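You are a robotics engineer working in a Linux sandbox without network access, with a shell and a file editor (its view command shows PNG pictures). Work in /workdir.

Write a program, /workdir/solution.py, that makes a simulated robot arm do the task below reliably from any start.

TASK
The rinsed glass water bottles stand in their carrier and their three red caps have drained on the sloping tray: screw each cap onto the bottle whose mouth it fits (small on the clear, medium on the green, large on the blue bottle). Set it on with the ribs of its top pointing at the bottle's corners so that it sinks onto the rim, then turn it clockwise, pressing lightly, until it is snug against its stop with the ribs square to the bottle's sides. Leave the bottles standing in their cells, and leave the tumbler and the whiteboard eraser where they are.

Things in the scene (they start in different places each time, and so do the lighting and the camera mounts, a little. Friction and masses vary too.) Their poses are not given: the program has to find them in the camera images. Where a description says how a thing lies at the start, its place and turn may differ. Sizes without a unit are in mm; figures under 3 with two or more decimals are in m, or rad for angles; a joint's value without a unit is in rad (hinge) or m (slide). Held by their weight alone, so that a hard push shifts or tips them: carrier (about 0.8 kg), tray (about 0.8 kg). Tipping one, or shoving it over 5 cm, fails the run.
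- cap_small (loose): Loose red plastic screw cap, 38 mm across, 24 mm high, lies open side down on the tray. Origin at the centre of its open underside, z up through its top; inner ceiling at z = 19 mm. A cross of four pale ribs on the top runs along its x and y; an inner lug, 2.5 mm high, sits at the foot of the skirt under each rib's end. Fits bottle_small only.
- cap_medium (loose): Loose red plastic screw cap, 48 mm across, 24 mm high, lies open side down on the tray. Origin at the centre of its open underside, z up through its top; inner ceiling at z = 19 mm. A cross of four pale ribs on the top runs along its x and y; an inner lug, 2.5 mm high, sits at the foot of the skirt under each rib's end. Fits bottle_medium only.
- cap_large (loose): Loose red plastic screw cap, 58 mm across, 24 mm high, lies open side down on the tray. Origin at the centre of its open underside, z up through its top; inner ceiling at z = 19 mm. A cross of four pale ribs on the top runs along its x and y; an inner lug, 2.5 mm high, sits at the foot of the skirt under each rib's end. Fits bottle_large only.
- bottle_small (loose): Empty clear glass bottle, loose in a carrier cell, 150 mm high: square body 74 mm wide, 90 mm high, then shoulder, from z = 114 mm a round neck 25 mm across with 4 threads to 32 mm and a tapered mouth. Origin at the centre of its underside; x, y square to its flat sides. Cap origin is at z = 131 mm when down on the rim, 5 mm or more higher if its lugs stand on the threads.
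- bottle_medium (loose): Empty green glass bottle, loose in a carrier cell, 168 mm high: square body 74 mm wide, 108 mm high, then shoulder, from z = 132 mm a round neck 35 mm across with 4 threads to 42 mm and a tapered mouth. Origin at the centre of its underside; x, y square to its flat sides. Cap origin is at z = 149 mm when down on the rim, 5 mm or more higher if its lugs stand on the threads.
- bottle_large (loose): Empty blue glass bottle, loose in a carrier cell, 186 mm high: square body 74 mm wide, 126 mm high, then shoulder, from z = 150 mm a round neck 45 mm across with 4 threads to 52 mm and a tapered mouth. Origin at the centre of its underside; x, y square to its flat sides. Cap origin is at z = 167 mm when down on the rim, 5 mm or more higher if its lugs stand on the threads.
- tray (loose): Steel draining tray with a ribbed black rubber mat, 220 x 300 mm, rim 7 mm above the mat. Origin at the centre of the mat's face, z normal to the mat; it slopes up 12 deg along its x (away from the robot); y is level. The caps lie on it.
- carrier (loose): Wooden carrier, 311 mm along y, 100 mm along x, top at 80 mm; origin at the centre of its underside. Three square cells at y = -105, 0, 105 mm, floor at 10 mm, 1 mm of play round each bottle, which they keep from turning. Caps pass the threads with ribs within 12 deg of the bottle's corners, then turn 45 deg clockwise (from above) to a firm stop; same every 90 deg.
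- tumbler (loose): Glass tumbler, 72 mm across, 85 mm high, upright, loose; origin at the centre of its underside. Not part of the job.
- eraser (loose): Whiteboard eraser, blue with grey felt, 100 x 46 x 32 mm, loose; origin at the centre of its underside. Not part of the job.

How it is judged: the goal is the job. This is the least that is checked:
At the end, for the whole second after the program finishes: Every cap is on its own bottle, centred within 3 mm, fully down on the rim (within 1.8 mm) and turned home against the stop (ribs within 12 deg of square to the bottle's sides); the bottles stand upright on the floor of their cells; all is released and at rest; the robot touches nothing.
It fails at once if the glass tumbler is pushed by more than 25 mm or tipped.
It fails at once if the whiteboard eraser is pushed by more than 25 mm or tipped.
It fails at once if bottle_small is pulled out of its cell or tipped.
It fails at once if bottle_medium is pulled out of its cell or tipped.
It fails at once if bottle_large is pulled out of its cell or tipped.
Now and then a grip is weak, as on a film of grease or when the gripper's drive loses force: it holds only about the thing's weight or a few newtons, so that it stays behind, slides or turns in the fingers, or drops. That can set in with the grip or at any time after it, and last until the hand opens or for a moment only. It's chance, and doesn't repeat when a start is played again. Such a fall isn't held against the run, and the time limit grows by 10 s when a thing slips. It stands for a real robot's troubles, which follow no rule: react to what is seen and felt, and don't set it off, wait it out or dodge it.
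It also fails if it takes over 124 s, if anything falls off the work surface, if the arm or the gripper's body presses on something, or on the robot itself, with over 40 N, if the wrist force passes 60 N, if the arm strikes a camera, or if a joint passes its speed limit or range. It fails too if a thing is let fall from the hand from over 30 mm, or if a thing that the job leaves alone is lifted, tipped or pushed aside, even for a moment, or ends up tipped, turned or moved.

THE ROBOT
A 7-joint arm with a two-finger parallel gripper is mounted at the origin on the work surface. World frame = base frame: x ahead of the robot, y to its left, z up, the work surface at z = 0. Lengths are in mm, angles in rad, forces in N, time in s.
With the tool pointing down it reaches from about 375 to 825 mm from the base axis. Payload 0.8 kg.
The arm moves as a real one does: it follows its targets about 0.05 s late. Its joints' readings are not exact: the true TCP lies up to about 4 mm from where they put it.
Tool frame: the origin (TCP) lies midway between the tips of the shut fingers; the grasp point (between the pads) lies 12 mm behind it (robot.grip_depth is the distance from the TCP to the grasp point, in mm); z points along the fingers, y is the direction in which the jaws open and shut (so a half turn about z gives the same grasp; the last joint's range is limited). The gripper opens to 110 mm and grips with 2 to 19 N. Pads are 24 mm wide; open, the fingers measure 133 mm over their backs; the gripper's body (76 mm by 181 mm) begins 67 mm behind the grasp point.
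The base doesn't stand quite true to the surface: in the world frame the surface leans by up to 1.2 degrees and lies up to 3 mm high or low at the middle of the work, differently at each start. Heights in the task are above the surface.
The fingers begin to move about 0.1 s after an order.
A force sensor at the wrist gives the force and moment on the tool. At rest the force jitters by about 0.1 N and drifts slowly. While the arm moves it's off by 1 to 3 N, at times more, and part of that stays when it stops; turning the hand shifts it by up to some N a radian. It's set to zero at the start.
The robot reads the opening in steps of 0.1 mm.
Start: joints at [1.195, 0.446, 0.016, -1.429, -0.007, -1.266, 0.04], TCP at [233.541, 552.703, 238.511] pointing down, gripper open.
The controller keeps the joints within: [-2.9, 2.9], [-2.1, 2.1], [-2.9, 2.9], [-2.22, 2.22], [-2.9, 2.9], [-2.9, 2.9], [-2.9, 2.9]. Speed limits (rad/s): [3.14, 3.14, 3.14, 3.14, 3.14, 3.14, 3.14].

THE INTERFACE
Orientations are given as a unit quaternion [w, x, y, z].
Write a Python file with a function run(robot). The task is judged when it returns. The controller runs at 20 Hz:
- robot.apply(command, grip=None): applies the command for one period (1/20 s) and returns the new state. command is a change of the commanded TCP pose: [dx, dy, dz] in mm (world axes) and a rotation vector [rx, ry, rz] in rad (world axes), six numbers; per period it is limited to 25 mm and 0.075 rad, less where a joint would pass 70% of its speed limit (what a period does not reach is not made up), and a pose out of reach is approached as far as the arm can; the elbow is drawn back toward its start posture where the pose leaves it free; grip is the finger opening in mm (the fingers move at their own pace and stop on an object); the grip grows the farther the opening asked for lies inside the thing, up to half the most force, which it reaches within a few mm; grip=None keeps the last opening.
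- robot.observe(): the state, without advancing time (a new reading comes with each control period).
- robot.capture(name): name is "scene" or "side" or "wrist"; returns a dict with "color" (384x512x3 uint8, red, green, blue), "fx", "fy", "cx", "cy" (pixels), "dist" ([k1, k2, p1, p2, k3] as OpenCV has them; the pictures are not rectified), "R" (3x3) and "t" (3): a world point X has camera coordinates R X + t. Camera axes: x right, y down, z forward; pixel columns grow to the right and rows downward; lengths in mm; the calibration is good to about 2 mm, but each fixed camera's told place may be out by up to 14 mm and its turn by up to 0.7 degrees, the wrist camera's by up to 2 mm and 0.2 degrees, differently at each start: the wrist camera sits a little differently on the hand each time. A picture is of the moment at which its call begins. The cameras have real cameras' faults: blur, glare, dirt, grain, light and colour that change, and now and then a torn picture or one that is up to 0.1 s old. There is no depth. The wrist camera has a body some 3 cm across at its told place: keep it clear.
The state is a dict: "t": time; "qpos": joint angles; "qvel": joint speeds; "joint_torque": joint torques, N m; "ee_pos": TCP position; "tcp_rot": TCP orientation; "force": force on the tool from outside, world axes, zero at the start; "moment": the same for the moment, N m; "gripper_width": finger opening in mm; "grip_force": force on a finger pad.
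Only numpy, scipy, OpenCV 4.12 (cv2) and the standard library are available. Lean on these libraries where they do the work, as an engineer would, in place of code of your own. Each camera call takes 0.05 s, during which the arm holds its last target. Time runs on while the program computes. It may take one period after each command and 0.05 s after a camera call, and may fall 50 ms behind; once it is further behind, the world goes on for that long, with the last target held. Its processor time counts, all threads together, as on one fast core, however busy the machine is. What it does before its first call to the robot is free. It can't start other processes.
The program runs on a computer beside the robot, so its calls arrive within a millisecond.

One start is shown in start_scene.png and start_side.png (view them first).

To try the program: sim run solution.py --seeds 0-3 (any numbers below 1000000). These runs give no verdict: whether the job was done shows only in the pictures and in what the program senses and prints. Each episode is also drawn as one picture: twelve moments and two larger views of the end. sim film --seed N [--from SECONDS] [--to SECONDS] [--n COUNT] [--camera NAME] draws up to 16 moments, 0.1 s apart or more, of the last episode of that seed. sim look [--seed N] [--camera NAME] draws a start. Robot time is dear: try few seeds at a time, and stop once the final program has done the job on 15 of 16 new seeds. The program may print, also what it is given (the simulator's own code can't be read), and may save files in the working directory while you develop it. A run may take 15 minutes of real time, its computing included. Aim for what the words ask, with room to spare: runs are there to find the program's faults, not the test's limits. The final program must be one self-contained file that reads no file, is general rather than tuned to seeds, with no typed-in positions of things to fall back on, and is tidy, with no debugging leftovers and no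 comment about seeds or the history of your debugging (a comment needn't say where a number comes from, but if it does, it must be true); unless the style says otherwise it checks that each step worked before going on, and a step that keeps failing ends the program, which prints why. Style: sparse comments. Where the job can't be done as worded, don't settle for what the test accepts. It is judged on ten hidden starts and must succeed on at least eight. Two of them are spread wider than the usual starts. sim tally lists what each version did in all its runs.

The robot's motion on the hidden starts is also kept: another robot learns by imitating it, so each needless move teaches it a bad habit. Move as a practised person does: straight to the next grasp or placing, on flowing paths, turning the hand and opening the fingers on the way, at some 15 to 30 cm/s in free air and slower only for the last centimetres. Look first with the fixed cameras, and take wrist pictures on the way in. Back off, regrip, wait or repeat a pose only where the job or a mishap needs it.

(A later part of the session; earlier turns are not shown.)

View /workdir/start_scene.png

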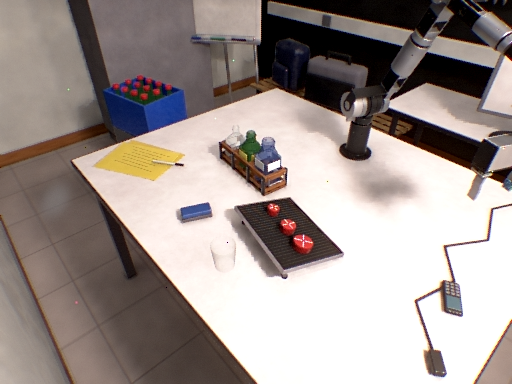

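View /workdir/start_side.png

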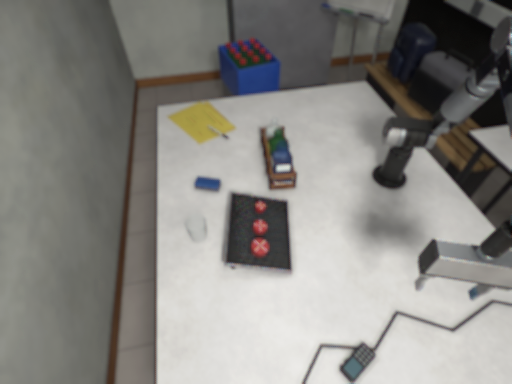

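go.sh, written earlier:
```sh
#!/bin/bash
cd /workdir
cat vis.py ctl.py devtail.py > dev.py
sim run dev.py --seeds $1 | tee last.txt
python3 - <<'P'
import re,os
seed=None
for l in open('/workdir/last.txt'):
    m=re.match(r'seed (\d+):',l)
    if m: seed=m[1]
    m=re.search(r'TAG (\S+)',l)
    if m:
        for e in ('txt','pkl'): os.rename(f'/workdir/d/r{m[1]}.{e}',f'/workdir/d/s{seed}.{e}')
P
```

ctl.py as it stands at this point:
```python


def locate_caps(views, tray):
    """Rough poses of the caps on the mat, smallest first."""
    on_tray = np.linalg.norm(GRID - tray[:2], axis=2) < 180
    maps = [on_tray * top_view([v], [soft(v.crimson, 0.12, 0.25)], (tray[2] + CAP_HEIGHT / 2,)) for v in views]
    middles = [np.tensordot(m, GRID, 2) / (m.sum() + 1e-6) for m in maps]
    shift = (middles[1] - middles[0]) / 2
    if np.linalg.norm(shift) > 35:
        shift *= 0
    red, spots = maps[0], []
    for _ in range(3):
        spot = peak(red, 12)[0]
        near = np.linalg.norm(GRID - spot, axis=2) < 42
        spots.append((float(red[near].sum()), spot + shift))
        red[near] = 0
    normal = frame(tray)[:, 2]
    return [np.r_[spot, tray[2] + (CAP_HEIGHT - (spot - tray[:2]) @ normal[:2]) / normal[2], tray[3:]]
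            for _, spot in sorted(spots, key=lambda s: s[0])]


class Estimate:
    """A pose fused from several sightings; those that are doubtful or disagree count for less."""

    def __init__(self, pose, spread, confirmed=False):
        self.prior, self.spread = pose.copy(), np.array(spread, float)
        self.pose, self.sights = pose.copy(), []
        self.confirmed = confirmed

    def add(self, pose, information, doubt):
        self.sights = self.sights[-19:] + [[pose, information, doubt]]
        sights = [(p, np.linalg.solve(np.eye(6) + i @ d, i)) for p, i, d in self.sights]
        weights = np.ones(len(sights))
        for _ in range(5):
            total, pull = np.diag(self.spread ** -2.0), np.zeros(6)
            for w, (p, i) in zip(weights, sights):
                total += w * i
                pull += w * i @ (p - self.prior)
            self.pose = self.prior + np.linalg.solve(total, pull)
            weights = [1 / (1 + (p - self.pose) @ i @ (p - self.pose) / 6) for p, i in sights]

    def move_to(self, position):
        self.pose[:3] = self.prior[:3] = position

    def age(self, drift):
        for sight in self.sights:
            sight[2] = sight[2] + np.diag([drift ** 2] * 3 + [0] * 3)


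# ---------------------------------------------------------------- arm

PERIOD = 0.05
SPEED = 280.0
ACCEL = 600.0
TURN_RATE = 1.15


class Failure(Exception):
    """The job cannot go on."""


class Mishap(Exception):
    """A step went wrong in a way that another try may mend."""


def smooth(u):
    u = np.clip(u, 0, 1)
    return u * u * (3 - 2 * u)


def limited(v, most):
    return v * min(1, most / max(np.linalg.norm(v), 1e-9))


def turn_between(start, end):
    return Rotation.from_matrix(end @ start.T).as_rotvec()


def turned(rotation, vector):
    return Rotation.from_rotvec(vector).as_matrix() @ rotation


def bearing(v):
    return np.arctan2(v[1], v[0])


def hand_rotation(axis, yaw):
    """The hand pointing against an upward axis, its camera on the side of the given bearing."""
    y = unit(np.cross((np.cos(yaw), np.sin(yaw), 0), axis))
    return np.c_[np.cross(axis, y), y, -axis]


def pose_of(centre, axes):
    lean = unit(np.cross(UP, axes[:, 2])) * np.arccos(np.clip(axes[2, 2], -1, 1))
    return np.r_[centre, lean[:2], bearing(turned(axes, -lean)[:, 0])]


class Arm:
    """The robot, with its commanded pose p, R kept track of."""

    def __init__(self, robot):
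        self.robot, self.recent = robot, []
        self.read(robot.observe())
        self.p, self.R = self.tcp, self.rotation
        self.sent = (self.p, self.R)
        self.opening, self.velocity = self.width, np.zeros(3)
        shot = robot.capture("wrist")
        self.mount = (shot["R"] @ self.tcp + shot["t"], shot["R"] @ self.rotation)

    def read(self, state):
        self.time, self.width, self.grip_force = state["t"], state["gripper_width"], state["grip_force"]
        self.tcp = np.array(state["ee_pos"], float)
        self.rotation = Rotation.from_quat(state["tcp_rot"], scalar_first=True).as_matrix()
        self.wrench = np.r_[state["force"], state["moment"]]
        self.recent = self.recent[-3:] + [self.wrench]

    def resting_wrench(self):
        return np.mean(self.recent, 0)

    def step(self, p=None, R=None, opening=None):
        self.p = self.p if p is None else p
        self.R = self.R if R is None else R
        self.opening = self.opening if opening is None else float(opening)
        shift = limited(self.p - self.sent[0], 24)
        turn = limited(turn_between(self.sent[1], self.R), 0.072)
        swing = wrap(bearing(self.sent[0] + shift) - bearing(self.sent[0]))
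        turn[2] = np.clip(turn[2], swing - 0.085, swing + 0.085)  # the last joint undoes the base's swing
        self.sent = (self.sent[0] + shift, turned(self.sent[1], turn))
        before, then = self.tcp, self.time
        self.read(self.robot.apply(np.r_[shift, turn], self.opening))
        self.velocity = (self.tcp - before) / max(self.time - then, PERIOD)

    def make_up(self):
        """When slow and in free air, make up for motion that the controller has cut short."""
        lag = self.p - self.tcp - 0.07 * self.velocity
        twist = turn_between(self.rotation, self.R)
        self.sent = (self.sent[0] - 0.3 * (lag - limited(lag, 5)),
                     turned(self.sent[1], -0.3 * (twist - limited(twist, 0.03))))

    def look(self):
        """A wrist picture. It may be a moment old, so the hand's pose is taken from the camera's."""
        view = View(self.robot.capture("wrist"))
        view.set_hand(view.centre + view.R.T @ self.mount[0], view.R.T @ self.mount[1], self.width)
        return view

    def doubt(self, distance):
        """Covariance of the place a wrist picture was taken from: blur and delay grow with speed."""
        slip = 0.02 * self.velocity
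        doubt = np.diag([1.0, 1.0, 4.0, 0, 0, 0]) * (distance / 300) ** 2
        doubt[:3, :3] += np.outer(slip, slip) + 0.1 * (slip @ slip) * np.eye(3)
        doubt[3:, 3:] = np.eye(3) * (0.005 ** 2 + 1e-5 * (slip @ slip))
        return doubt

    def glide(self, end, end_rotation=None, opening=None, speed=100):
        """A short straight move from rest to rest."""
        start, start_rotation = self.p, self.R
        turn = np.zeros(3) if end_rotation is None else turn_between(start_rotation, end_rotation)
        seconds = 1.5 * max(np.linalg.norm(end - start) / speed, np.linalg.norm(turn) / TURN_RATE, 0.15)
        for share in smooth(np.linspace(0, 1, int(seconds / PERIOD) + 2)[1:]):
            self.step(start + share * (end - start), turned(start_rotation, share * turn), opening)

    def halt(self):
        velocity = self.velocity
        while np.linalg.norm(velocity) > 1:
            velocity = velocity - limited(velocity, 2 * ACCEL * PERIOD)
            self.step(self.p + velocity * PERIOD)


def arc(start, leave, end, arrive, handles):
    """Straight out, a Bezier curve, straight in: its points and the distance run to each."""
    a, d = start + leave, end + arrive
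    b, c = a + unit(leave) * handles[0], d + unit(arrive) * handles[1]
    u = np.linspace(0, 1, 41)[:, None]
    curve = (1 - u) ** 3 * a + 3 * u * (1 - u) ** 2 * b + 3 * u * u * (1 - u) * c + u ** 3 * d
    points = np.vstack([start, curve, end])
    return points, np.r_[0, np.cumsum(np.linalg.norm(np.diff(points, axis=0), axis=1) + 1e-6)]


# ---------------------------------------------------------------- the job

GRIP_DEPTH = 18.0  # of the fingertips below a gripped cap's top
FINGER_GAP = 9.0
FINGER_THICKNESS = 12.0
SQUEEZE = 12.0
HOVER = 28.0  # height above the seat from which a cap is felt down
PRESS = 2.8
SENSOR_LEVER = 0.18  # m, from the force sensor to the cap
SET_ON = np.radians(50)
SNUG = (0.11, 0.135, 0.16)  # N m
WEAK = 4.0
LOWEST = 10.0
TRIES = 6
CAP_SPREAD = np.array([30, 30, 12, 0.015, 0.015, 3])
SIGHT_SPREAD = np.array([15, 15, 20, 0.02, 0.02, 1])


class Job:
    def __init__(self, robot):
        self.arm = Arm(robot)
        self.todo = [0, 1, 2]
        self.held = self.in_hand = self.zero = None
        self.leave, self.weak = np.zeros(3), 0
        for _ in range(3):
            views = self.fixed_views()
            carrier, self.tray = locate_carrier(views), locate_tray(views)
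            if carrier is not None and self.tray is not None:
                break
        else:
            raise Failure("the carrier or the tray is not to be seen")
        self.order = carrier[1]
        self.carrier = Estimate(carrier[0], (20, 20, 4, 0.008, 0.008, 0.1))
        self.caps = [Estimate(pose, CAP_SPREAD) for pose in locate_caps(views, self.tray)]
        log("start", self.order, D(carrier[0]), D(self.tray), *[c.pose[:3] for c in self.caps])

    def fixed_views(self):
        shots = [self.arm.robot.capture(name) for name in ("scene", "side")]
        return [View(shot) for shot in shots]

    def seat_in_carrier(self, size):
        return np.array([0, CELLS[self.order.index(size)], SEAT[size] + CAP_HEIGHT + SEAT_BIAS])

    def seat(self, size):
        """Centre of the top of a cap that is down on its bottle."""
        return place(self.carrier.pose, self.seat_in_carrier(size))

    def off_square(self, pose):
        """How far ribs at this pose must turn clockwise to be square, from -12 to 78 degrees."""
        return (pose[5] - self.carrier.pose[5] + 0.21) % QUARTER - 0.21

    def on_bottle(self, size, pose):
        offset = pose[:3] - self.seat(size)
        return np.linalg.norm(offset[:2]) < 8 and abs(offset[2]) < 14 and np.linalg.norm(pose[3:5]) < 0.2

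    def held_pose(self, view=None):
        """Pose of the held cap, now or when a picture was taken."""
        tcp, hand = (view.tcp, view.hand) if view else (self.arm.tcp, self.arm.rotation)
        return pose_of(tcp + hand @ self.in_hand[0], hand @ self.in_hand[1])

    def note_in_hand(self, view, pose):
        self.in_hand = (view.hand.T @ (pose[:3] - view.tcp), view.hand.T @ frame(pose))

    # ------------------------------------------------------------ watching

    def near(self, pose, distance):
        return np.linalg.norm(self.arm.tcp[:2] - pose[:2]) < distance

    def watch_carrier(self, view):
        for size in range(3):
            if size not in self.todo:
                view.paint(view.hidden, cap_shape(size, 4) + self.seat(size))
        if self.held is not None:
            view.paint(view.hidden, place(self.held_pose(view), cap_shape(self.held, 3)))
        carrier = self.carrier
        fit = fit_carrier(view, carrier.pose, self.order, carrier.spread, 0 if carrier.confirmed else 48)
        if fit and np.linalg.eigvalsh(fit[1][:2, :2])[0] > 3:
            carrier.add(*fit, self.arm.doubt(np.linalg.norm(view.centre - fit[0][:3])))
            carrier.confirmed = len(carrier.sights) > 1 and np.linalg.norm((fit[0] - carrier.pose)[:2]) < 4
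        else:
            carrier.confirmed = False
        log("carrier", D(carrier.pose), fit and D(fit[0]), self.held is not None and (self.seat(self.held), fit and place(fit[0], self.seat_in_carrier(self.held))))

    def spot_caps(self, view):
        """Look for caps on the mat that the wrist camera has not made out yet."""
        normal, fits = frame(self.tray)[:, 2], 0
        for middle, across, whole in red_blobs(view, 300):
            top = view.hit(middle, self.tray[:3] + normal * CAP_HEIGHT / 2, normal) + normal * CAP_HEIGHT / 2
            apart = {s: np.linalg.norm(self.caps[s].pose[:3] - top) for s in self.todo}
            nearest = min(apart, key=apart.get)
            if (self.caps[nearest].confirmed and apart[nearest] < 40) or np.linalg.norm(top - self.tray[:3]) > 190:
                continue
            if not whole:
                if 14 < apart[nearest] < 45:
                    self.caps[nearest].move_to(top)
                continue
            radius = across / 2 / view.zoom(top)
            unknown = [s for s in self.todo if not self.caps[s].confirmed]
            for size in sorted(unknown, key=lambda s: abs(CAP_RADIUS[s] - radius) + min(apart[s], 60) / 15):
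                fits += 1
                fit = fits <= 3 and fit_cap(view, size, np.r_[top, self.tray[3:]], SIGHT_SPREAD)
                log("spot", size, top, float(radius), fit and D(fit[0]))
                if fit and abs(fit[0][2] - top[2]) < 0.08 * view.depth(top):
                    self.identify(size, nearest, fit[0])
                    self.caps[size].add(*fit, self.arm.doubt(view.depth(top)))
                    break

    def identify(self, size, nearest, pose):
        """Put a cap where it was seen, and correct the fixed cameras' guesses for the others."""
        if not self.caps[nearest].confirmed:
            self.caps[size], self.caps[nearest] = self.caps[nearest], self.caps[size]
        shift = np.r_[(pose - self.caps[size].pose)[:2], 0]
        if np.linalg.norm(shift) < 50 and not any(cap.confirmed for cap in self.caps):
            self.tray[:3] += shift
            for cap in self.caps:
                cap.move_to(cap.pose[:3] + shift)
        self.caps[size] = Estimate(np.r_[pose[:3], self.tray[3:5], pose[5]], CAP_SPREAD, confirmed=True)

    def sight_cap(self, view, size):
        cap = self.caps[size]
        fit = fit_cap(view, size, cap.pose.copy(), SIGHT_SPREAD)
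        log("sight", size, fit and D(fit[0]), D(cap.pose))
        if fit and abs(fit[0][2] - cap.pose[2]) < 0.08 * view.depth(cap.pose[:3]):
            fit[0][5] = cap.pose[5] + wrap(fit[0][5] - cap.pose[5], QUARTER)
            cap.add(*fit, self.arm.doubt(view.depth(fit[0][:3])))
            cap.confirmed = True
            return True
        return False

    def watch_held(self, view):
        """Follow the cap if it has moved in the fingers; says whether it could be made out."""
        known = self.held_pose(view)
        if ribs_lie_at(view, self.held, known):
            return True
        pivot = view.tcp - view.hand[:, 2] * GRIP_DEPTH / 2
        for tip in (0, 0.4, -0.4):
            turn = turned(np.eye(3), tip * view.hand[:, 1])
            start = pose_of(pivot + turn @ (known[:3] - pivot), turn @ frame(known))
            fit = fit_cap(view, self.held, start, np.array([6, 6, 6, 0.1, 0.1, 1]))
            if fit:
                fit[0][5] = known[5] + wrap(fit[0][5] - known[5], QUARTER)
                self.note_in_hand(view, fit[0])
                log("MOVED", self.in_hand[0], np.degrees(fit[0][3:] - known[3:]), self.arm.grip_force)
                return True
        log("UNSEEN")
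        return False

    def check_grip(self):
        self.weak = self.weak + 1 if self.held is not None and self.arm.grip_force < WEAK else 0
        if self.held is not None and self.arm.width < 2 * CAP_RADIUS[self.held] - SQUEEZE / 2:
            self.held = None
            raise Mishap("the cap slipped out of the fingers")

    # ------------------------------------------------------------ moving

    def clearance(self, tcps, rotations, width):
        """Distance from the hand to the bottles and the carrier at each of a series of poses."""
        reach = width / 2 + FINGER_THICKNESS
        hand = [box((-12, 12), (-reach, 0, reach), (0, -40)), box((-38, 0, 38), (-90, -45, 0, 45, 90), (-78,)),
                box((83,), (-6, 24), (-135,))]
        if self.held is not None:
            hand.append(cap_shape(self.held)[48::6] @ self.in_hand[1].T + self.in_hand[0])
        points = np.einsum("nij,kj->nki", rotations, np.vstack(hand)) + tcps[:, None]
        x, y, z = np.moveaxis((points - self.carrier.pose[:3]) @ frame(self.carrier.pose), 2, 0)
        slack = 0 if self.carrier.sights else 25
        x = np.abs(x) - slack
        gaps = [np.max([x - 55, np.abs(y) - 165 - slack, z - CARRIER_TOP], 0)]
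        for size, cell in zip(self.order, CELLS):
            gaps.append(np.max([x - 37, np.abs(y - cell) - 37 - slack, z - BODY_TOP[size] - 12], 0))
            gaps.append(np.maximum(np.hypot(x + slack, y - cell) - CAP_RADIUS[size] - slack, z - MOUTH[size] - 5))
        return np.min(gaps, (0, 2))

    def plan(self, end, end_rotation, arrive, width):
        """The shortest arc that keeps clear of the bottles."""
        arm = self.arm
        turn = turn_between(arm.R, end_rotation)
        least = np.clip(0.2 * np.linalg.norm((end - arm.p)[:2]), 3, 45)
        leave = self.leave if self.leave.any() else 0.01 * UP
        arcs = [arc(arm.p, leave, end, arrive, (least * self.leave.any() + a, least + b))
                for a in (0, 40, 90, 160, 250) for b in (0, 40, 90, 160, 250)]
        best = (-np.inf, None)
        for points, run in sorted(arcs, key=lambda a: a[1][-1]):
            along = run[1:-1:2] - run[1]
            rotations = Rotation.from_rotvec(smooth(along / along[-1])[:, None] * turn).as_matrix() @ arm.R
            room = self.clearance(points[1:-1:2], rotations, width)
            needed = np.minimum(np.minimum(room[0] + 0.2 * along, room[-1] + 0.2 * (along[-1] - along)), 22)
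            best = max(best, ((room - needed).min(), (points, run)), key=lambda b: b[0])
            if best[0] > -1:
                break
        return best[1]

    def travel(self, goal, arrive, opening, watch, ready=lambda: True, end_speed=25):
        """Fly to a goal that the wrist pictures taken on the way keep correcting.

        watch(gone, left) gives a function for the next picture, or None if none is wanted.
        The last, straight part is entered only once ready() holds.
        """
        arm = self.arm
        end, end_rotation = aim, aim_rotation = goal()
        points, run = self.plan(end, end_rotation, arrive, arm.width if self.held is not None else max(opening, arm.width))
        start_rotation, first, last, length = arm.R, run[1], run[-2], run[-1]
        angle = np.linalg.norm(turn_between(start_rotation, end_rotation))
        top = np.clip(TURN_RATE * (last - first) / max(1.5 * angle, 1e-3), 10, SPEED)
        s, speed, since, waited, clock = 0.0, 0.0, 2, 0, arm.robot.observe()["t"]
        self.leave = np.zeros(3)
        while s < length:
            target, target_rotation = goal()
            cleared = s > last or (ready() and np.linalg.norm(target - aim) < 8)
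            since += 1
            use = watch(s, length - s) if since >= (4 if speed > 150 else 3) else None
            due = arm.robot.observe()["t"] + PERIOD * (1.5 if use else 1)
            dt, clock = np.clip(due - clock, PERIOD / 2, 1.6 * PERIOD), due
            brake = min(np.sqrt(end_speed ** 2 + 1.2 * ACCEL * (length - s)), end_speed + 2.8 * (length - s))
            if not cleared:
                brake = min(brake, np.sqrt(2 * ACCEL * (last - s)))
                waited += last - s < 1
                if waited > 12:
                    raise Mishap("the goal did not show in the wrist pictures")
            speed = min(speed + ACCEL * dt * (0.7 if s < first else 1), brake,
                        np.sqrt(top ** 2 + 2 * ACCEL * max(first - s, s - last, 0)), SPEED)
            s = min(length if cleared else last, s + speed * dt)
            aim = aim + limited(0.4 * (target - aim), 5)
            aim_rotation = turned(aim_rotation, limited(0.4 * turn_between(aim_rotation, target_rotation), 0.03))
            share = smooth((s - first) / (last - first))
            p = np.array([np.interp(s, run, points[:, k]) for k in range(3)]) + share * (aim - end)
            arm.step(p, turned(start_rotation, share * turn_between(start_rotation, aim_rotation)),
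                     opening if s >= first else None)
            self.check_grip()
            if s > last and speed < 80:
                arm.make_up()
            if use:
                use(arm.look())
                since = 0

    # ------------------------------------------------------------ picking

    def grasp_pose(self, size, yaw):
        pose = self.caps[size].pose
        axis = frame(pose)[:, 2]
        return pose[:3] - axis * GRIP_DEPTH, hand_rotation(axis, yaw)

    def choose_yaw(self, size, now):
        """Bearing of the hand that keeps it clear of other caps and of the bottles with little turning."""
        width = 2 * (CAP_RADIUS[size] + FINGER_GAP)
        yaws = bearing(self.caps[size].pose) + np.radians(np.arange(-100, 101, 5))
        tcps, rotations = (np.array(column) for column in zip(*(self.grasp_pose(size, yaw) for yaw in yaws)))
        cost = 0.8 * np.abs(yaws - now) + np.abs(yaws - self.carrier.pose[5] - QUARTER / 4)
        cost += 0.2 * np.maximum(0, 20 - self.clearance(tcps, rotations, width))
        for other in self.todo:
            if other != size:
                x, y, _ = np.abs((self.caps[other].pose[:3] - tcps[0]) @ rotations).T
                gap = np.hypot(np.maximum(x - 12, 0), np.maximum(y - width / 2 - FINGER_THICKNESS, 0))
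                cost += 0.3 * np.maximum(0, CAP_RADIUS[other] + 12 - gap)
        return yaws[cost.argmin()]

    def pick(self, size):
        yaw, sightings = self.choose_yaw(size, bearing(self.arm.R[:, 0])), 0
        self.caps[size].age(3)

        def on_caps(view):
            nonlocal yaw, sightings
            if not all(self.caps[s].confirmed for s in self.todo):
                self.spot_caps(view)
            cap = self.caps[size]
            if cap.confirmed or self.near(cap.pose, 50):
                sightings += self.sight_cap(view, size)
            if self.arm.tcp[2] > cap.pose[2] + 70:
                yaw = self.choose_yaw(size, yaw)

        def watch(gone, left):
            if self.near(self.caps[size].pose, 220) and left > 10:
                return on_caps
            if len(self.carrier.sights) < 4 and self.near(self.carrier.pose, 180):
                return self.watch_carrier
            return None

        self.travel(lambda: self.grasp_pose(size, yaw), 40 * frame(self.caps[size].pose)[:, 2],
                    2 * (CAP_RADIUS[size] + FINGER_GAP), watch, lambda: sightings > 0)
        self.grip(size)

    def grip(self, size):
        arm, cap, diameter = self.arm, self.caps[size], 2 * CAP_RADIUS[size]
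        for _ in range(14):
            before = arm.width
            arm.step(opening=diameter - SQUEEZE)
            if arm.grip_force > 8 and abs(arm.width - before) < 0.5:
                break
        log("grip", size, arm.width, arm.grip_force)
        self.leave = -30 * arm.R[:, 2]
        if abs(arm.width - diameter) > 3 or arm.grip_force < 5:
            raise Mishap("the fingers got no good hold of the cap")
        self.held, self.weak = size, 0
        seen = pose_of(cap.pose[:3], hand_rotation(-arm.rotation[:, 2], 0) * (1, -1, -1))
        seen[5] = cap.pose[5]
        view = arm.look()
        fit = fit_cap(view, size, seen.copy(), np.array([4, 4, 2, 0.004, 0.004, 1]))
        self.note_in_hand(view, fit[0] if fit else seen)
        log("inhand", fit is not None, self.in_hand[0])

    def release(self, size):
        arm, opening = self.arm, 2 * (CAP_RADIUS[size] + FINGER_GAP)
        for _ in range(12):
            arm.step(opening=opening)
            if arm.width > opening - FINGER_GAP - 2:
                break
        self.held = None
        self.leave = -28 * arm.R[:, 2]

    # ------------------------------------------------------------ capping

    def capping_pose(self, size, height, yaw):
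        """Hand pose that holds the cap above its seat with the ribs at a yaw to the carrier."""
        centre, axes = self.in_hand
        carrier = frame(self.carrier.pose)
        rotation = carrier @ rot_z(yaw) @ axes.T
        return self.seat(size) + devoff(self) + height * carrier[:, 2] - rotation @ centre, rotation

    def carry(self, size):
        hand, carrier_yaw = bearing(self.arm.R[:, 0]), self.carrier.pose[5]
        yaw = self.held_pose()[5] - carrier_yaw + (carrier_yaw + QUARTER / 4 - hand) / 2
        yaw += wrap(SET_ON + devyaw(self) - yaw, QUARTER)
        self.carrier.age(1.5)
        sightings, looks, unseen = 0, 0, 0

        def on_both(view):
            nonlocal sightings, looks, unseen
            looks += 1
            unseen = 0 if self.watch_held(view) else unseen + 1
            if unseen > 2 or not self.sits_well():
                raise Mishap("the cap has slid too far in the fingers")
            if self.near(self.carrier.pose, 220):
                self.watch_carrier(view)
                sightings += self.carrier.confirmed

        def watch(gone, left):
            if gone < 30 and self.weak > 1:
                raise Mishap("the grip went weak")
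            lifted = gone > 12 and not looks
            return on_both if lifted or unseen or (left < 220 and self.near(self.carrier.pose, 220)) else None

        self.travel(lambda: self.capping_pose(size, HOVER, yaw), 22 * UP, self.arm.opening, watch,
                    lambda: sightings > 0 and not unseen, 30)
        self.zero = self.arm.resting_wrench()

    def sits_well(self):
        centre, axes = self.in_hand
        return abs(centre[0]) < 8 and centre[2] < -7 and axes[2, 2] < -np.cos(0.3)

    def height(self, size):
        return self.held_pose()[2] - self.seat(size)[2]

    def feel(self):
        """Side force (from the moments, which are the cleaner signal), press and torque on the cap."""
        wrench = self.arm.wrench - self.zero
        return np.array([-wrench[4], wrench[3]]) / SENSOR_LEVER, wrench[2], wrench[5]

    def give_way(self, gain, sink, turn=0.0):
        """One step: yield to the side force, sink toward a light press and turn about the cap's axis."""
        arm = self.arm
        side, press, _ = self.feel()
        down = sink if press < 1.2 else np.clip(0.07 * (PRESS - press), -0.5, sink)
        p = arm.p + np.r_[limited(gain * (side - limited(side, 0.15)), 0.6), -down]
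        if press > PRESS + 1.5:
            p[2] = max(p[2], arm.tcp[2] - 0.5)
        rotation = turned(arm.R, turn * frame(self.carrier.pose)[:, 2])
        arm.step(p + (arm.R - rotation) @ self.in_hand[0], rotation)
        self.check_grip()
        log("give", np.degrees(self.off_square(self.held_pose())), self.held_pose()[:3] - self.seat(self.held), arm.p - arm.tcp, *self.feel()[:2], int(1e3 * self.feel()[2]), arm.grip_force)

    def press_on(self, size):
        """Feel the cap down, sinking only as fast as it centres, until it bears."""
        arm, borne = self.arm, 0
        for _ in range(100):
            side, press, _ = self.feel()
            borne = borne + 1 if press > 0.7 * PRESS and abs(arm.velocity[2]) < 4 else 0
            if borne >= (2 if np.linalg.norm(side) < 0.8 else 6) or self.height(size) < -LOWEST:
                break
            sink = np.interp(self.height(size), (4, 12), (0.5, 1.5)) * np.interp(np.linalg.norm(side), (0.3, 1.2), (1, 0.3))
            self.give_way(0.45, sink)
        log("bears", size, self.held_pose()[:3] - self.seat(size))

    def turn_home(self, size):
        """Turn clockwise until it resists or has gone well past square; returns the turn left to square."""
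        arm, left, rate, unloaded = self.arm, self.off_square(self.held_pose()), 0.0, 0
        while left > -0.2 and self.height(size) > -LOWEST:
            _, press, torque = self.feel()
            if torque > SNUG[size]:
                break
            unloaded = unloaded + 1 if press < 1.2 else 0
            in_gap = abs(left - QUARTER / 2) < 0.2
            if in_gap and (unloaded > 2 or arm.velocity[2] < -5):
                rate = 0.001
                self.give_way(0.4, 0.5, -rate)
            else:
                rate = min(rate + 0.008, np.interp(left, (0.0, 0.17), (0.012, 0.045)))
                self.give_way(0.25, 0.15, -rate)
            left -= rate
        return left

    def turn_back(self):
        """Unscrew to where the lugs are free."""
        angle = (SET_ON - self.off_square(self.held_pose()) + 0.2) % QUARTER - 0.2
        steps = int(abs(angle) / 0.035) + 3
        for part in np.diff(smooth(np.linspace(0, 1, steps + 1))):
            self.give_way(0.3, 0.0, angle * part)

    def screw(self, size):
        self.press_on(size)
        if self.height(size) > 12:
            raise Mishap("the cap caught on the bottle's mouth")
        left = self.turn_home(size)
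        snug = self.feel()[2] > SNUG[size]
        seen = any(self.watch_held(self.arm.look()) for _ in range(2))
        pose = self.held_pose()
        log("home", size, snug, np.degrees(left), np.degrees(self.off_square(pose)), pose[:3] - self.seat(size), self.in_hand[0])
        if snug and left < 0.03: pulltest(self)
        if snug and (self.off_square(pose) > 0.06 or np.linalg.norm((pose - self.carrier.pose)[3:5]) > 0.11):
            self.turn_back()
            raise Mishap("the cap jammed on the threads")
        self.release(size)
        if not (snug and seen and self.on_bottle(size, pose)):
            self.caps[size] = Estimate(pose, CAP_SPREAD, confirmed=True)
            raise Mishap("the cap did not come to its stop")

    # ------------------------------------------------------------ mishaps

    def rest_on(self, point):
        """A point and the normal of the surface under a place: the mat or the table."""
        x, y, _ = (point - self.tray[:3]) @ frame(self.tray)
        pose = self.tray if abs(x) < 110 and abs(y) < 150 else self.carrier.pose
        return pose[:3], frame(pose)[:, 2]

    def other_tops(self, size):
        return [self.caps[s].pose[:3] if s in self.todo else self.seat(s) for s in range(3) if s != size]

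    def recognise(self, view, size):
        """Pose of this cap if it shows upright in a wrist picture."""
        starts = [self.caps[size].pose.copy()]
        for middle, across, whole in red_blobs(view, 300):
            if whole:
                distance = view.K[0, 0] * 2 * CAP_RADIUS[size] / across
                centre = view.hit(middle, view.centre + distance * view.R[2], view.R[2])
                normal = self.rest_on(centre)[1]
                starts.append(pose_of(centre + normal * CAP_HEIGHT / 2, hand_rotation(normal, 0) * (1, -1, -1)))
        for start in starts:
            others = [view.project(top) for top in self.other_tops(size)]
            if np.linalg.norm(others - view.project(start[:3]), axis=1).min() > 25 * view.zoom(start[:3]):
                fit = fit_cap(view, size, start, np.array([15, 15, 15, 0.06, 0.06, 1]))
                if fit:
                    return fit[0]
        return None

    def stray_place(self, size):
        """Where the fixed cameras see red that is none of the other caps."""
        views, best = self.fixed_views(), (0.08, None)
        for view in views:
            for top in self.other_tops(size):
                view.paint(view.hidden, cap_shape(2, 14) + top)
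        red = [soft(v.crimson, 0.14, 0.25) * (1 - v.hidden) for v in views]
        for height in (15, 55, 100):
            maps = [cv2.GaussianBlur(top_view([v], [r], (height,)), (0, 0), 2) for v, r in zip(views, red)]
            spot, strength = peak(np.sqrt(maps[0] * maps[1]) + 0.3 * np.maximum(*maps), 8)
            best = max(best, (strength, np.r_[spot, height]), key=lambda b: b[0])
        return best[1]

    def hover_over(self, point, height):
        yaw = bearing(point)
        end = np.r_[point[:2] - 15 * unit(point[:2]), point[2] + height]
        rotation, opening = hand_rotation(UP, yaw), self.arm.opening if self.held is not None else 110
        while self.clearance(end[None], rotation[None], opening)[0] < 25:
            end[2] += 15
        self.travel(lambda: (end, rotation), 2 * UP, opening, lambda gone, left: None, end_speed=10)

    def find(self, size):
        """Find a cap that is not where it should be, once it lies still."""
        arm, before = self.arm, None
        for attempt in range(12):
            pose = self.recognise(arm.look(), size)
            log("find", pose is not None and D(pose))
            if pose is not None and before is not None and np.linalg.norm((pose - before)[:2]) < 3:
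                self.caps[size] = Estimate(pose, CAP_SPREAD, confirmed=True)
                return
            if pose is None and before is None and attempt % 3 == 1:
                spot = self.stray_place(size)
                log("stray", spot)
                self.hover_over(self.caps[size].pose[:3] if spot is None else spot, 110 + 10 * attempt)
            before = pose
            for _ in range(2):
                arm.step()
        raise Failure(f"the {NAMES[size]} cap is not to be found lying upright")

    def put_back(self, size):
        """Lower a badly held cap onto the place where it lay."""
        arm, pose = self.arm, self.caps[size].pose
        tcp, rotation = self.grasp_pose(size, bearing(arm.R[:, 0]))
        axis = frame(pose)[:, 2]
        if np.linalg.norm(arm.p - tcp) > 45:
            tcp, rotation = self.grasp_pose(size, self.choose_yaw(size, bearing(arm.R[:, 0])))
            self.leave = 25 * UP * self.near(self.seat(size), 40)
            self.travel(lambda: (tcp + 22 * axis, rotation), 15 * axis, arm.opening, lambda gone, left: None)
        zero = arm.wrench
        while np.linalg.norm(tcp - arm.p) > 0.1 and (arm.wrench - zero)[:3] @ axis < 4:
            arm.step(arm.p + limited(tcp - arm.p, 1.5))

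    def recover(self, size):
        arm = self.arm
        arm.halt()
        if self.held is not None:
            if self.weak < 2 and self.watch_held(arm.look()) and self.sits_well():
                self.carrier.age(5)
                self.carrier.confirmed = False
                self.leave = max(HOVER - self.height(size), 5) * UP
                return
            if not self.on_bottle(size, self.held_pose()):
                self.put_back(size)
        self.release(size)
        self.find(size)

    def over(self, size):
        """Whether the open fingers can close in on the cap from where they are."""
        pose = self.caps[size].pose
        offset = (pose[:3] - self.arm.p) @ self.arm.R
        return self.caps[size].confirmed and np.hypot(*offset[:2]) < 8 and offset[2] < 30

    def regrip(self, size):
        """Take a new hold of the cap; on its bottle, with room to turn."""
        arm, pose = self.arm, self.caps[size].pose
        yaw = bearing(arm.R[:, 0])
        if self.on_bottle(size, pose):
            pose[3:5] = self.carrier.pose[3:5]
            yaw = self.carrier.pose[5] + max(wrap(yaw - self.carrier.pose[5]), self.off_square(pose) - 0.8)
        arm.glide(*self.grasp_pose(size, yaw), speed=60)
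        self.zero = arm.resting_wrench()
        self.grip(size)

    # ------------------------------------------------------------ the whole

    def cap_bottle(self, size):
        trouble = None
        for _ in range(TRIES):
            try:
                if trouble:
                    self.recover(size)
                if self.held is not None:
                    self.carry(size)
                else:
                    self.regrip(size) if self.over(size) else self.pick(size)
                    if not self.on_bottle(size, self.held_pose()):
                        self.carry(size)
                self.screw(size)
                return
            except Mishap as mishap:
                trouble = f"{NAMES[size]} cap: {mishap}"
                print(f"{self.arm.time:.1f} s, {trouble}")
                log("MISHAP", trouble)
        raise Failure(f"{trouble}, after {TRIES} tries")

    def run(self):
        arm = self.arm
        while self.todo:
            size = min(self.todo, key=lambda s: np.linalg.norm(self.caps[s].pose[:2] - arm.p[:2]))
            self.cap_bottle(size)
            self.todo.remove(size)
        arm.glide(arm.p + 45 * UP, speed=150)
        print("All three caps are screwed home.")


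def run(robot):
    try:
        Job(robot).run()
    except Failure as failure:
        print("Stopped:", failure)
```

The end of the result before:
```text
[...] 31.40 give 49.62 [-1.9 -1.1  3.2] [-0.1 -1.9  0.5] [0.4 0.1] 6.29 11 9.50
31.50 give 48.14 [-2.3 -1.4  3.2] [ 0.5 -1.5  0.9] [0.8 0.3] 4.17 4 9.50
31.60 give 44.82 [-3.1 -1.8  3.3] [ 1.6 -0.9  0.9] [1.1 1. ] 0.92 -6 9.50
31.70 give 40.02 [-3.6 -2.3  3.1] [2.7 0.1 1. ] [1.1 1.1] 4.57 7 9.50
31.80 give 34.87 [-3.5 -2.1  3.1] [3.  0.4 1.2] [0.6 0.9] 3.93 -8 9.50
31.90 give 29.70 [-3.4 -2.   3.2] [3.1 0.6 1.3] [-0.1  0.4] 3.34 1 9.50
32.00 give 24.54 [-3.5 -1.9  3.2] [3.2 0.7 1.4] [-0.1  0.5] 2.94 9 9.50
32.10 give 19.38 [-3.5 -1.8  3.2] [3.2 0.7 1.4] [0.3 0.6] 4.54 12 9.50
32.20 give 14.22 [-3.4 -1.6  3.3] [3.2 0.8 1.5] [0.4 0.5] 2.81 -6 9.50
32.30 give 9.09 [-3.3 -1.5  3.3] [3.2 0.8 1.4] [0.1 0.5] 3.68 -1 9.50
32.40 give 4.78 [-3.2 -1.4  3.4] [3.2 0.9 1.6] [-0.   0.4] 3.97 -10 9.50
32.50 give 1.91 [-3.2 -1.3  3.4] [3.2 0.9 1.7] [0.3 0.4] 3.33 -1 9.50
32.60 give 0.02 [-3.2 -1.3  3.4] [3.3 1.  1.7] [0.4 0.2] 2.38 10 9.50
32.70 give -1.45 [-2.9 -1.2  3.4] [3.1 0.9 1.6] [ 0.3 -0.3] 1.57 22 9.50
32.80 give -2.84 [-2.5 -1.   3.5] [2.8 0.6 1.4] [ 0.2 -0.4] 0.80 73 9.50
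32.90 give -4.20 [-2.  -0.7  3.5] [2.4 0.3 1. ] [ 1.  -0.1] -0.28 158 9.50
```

```bash
cd /workdir; awk '$1>9.2 && $1<14.4' d/s6.txt | cut -c1-100 | awk 'NR%6==0'; python3 - <<'E'
s=open('ctl.py').read()
def rep(a,b):
    global s
    assert a in s,a
    s=s.replace(a,b)
rep("from -12 to 78 degrees","from -9 to 81 degrees");rep("+ 0.21) % QUARTER - 0.21","+ 0.16) % QUARTER - 0.16");rep("left > -0.2 ","left > -0.23 ")
open('ctl.py','w').write(s)
E
cat > devcfg.py <<'E'
DEV={}
_carry=Job.carry;_step=Arm.step;S={'z':None,'done':set()}
def carry(job,size):
    if size not in S['done']:
        S['done'].add(size);rng=np.random.default_rng(int(job.tray[1]*7+job.tray[0]+1e4)+size+SALT)
        S['z']=job.arm.time+rng.uniform(0.5,1.9)
    return _carry(job,size)
def step(arm,p=None,R=None,opening=None):
    if S['z'] and arm.time>S['z']:
        S['z']=None;print('drop at',arm.tcp,arm.velocity);keep=arm.opening;w=arm.width
        _step(arm,p,R,w+3);_step(arm,None,None,w+3);_step(arm,None,None,w+3);arm.opening=keep;S['keep']=keep;S['n']=8;return
    if S.get('n'): S['n']-=1;opening=S['keep'] if opening is None or opening<S['keep']+16 else opening
    return _step(arm,p,R,opening)
Job.carry=carry;Arm.step=step;SALT=0
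_cb=Job.cap_bottle
def cb(job,size):
    try:
        job.pick(size);job.carry(size)
    except Mishap as m:
        job.arm.halt();job.held=None
        for k in range(25): job.arm.step()
        job.fixed_views();job.arm.look();log('landed')
    job.leave=10*UP
Job.cap_bottle=cb
E
./go.sh 9-12 | grep -v -E 'TAG|printed'
```

```text
9.46 give -11.96 [0.7 0.  7. ] [-1.  -0.  -0.9] [0.1 0. ] -0.43 2 9.50
9.76 give -11.96 [0.4 0.2 5.7] [-0.3 -0.2 -1.2] [0.1 0.1] 1.82 -3 9.50
10.06 give -11.96 [0.4 0.3 4.5] [-0.2 -0.3 -0.5] [0.2 0.1] 1.55 -12 9.50
10.36 give -11.96 [0.4 0.3 4.3] [-0.2 -0.3 -0.8] [0.1 0. ] 1.59 -15 9.50
10.66 give -11.96 [0.3 0.3 3.8] [-0.2 -0.3 -0.8] [-0. -0.] 1.71 -12 9.50
10.96 give -11.96 [0.3 0.3 3.3] [-0.2 -0.3 -0.8] [-0.1 -0.1] 1.77 -7 9.50
11.26 give -11.96 [0.3 0.3 2.9] [-0.2 -0.3 -0.8] [-0.1 -0.1] 1.55 -10 9.50
11.56 give -11.96 [0.4 0.3 2.4] [-0.2 -0.3 -0.8] [-0.1 -0.1] 1.82 -9 9.50
11.86 give -11.95 [0.3 0.3 1.9] [-0.2 -0.3 -0.8] [-0.  -0.1] 1.77 -17 9.50
12.16 give -11.95 [0.3 0.3 1.5] [-0.2 -0.3 -0.8] [-0.1 -0. ] 1.60 -8 9.50
12.46 give -11.95 [0.3 0.3 1. ] [-0.2 -0.3 -0.8] [-0.1 -0.1] 1.61 3 9.50
12.76 give -11.95 [0.3 0.3 0.6] [-0.2 -0.3 -0.8] [ 0. -0.] 1.74 -1 9.50
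13.06 give -11.95 [0.3 0.3 0.1] [-0.2 -0.3 -0.8] [ 0. -0.] 1.35 -6 9.50
13.36 give -11.95 [ 0.3  0.3 -0.5] [-0.2 -0.3 -0.8] [-0. -0.] 1.52 0 9.50
13.66 give -11.95 [ 0.3  0.3 -1. ] [-0.2 -0.3 -0.9] [ 0.1 -0. ] 1.55 0 9.50
13.96 give -11.95 [ 0.3  0.3 -1.4] [-0.2 -0.3 -1. ] [-0.1 -0. ] 1.36 -3 9.50
14.26 give -11.96 [ 0.4  0.4 -2.3] [-0.2 -0.3 -1.8] [-0.3  0.2] 1.76 5 9.50
seed 9: ran (20.16 s, 0.06 s of it while the program computed)
  peaks (forces smoothed over 0.04 s; joint_speed as a share of its limit): {'wrist_N': 4.37, 'joint_speed': 0.52}
    drop at [529.5  54.1 189. ] [-56.4 250.1  94.5]
    drop at [ 589.9 -115.6  132.5] [-64.9 191.4  96.9]
    drop at [ 629.2 -170.8  140.2] [-75.6 256.6 101.9]
    All three caps are screwed home.
seed 10: ran (20.08 s, 0.08 s of it while the program computed)
  peaks (forces smoothed over 0.04 s; joint_speed as a share of its limit): {'wrist_N': 4.54, 'joint_speed': 0.45}
    drop at [626.7  76.9 214.8] [  69.1 -260.6   69.4]
    drop at [622.2 216.2 136.4] [ -28.5 -196.6  182.6]
    drop at [588.6 306.9 103.8] [  -9.8 -141.   177.9]
    All three caps are screwed home.
seed 11: ran (19.56 s, 0.06 s of it while the program computed)
  peaks (forces smoothed over 0.04 s; joint_speed as a share of its limit): {'wrist_N': 4.28, 'joint_speed': 0.56}
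    drop at [ 523.8 -112.9  192.2] [ -60.9 -261.8   72. ]
    drop at [477.8  -2.7 136. ] [ -29.2 -246.9  133.6]
    drop at [530.7  44.3 136.2] [ -71.4 -255.   106.4]
    All three caps are screwed home.
seed 12: ran (21.01 s, 0.06 s of it while the program computed)
  peaks (forces smoothed over 0.04 s; joint_speed as a share of its limit): {'wrist_N': 9.79, 'joint_speed': 0.61}
    drop at [480.5 -22.6 124.2] [-12.8 147.6 205.1]
    drop at [501.7 133.8 223.2] [ 15.  265.2  85. ]
    drop at [501.6  81.1 202. ] [ -0.8 269.4  80.1]
    All three caps are screwed home.
seed 9 drawn, picture: /workdir/pics/film_31_9.png
seed 10 drawn, picture: /workdir/pics/film_31_10.png
seed 11 drawn, picture: /workdir/pics/film_31_11.png
seed 12 drawn, picture: /workdir/pics/film_31_12.png
4 run
```

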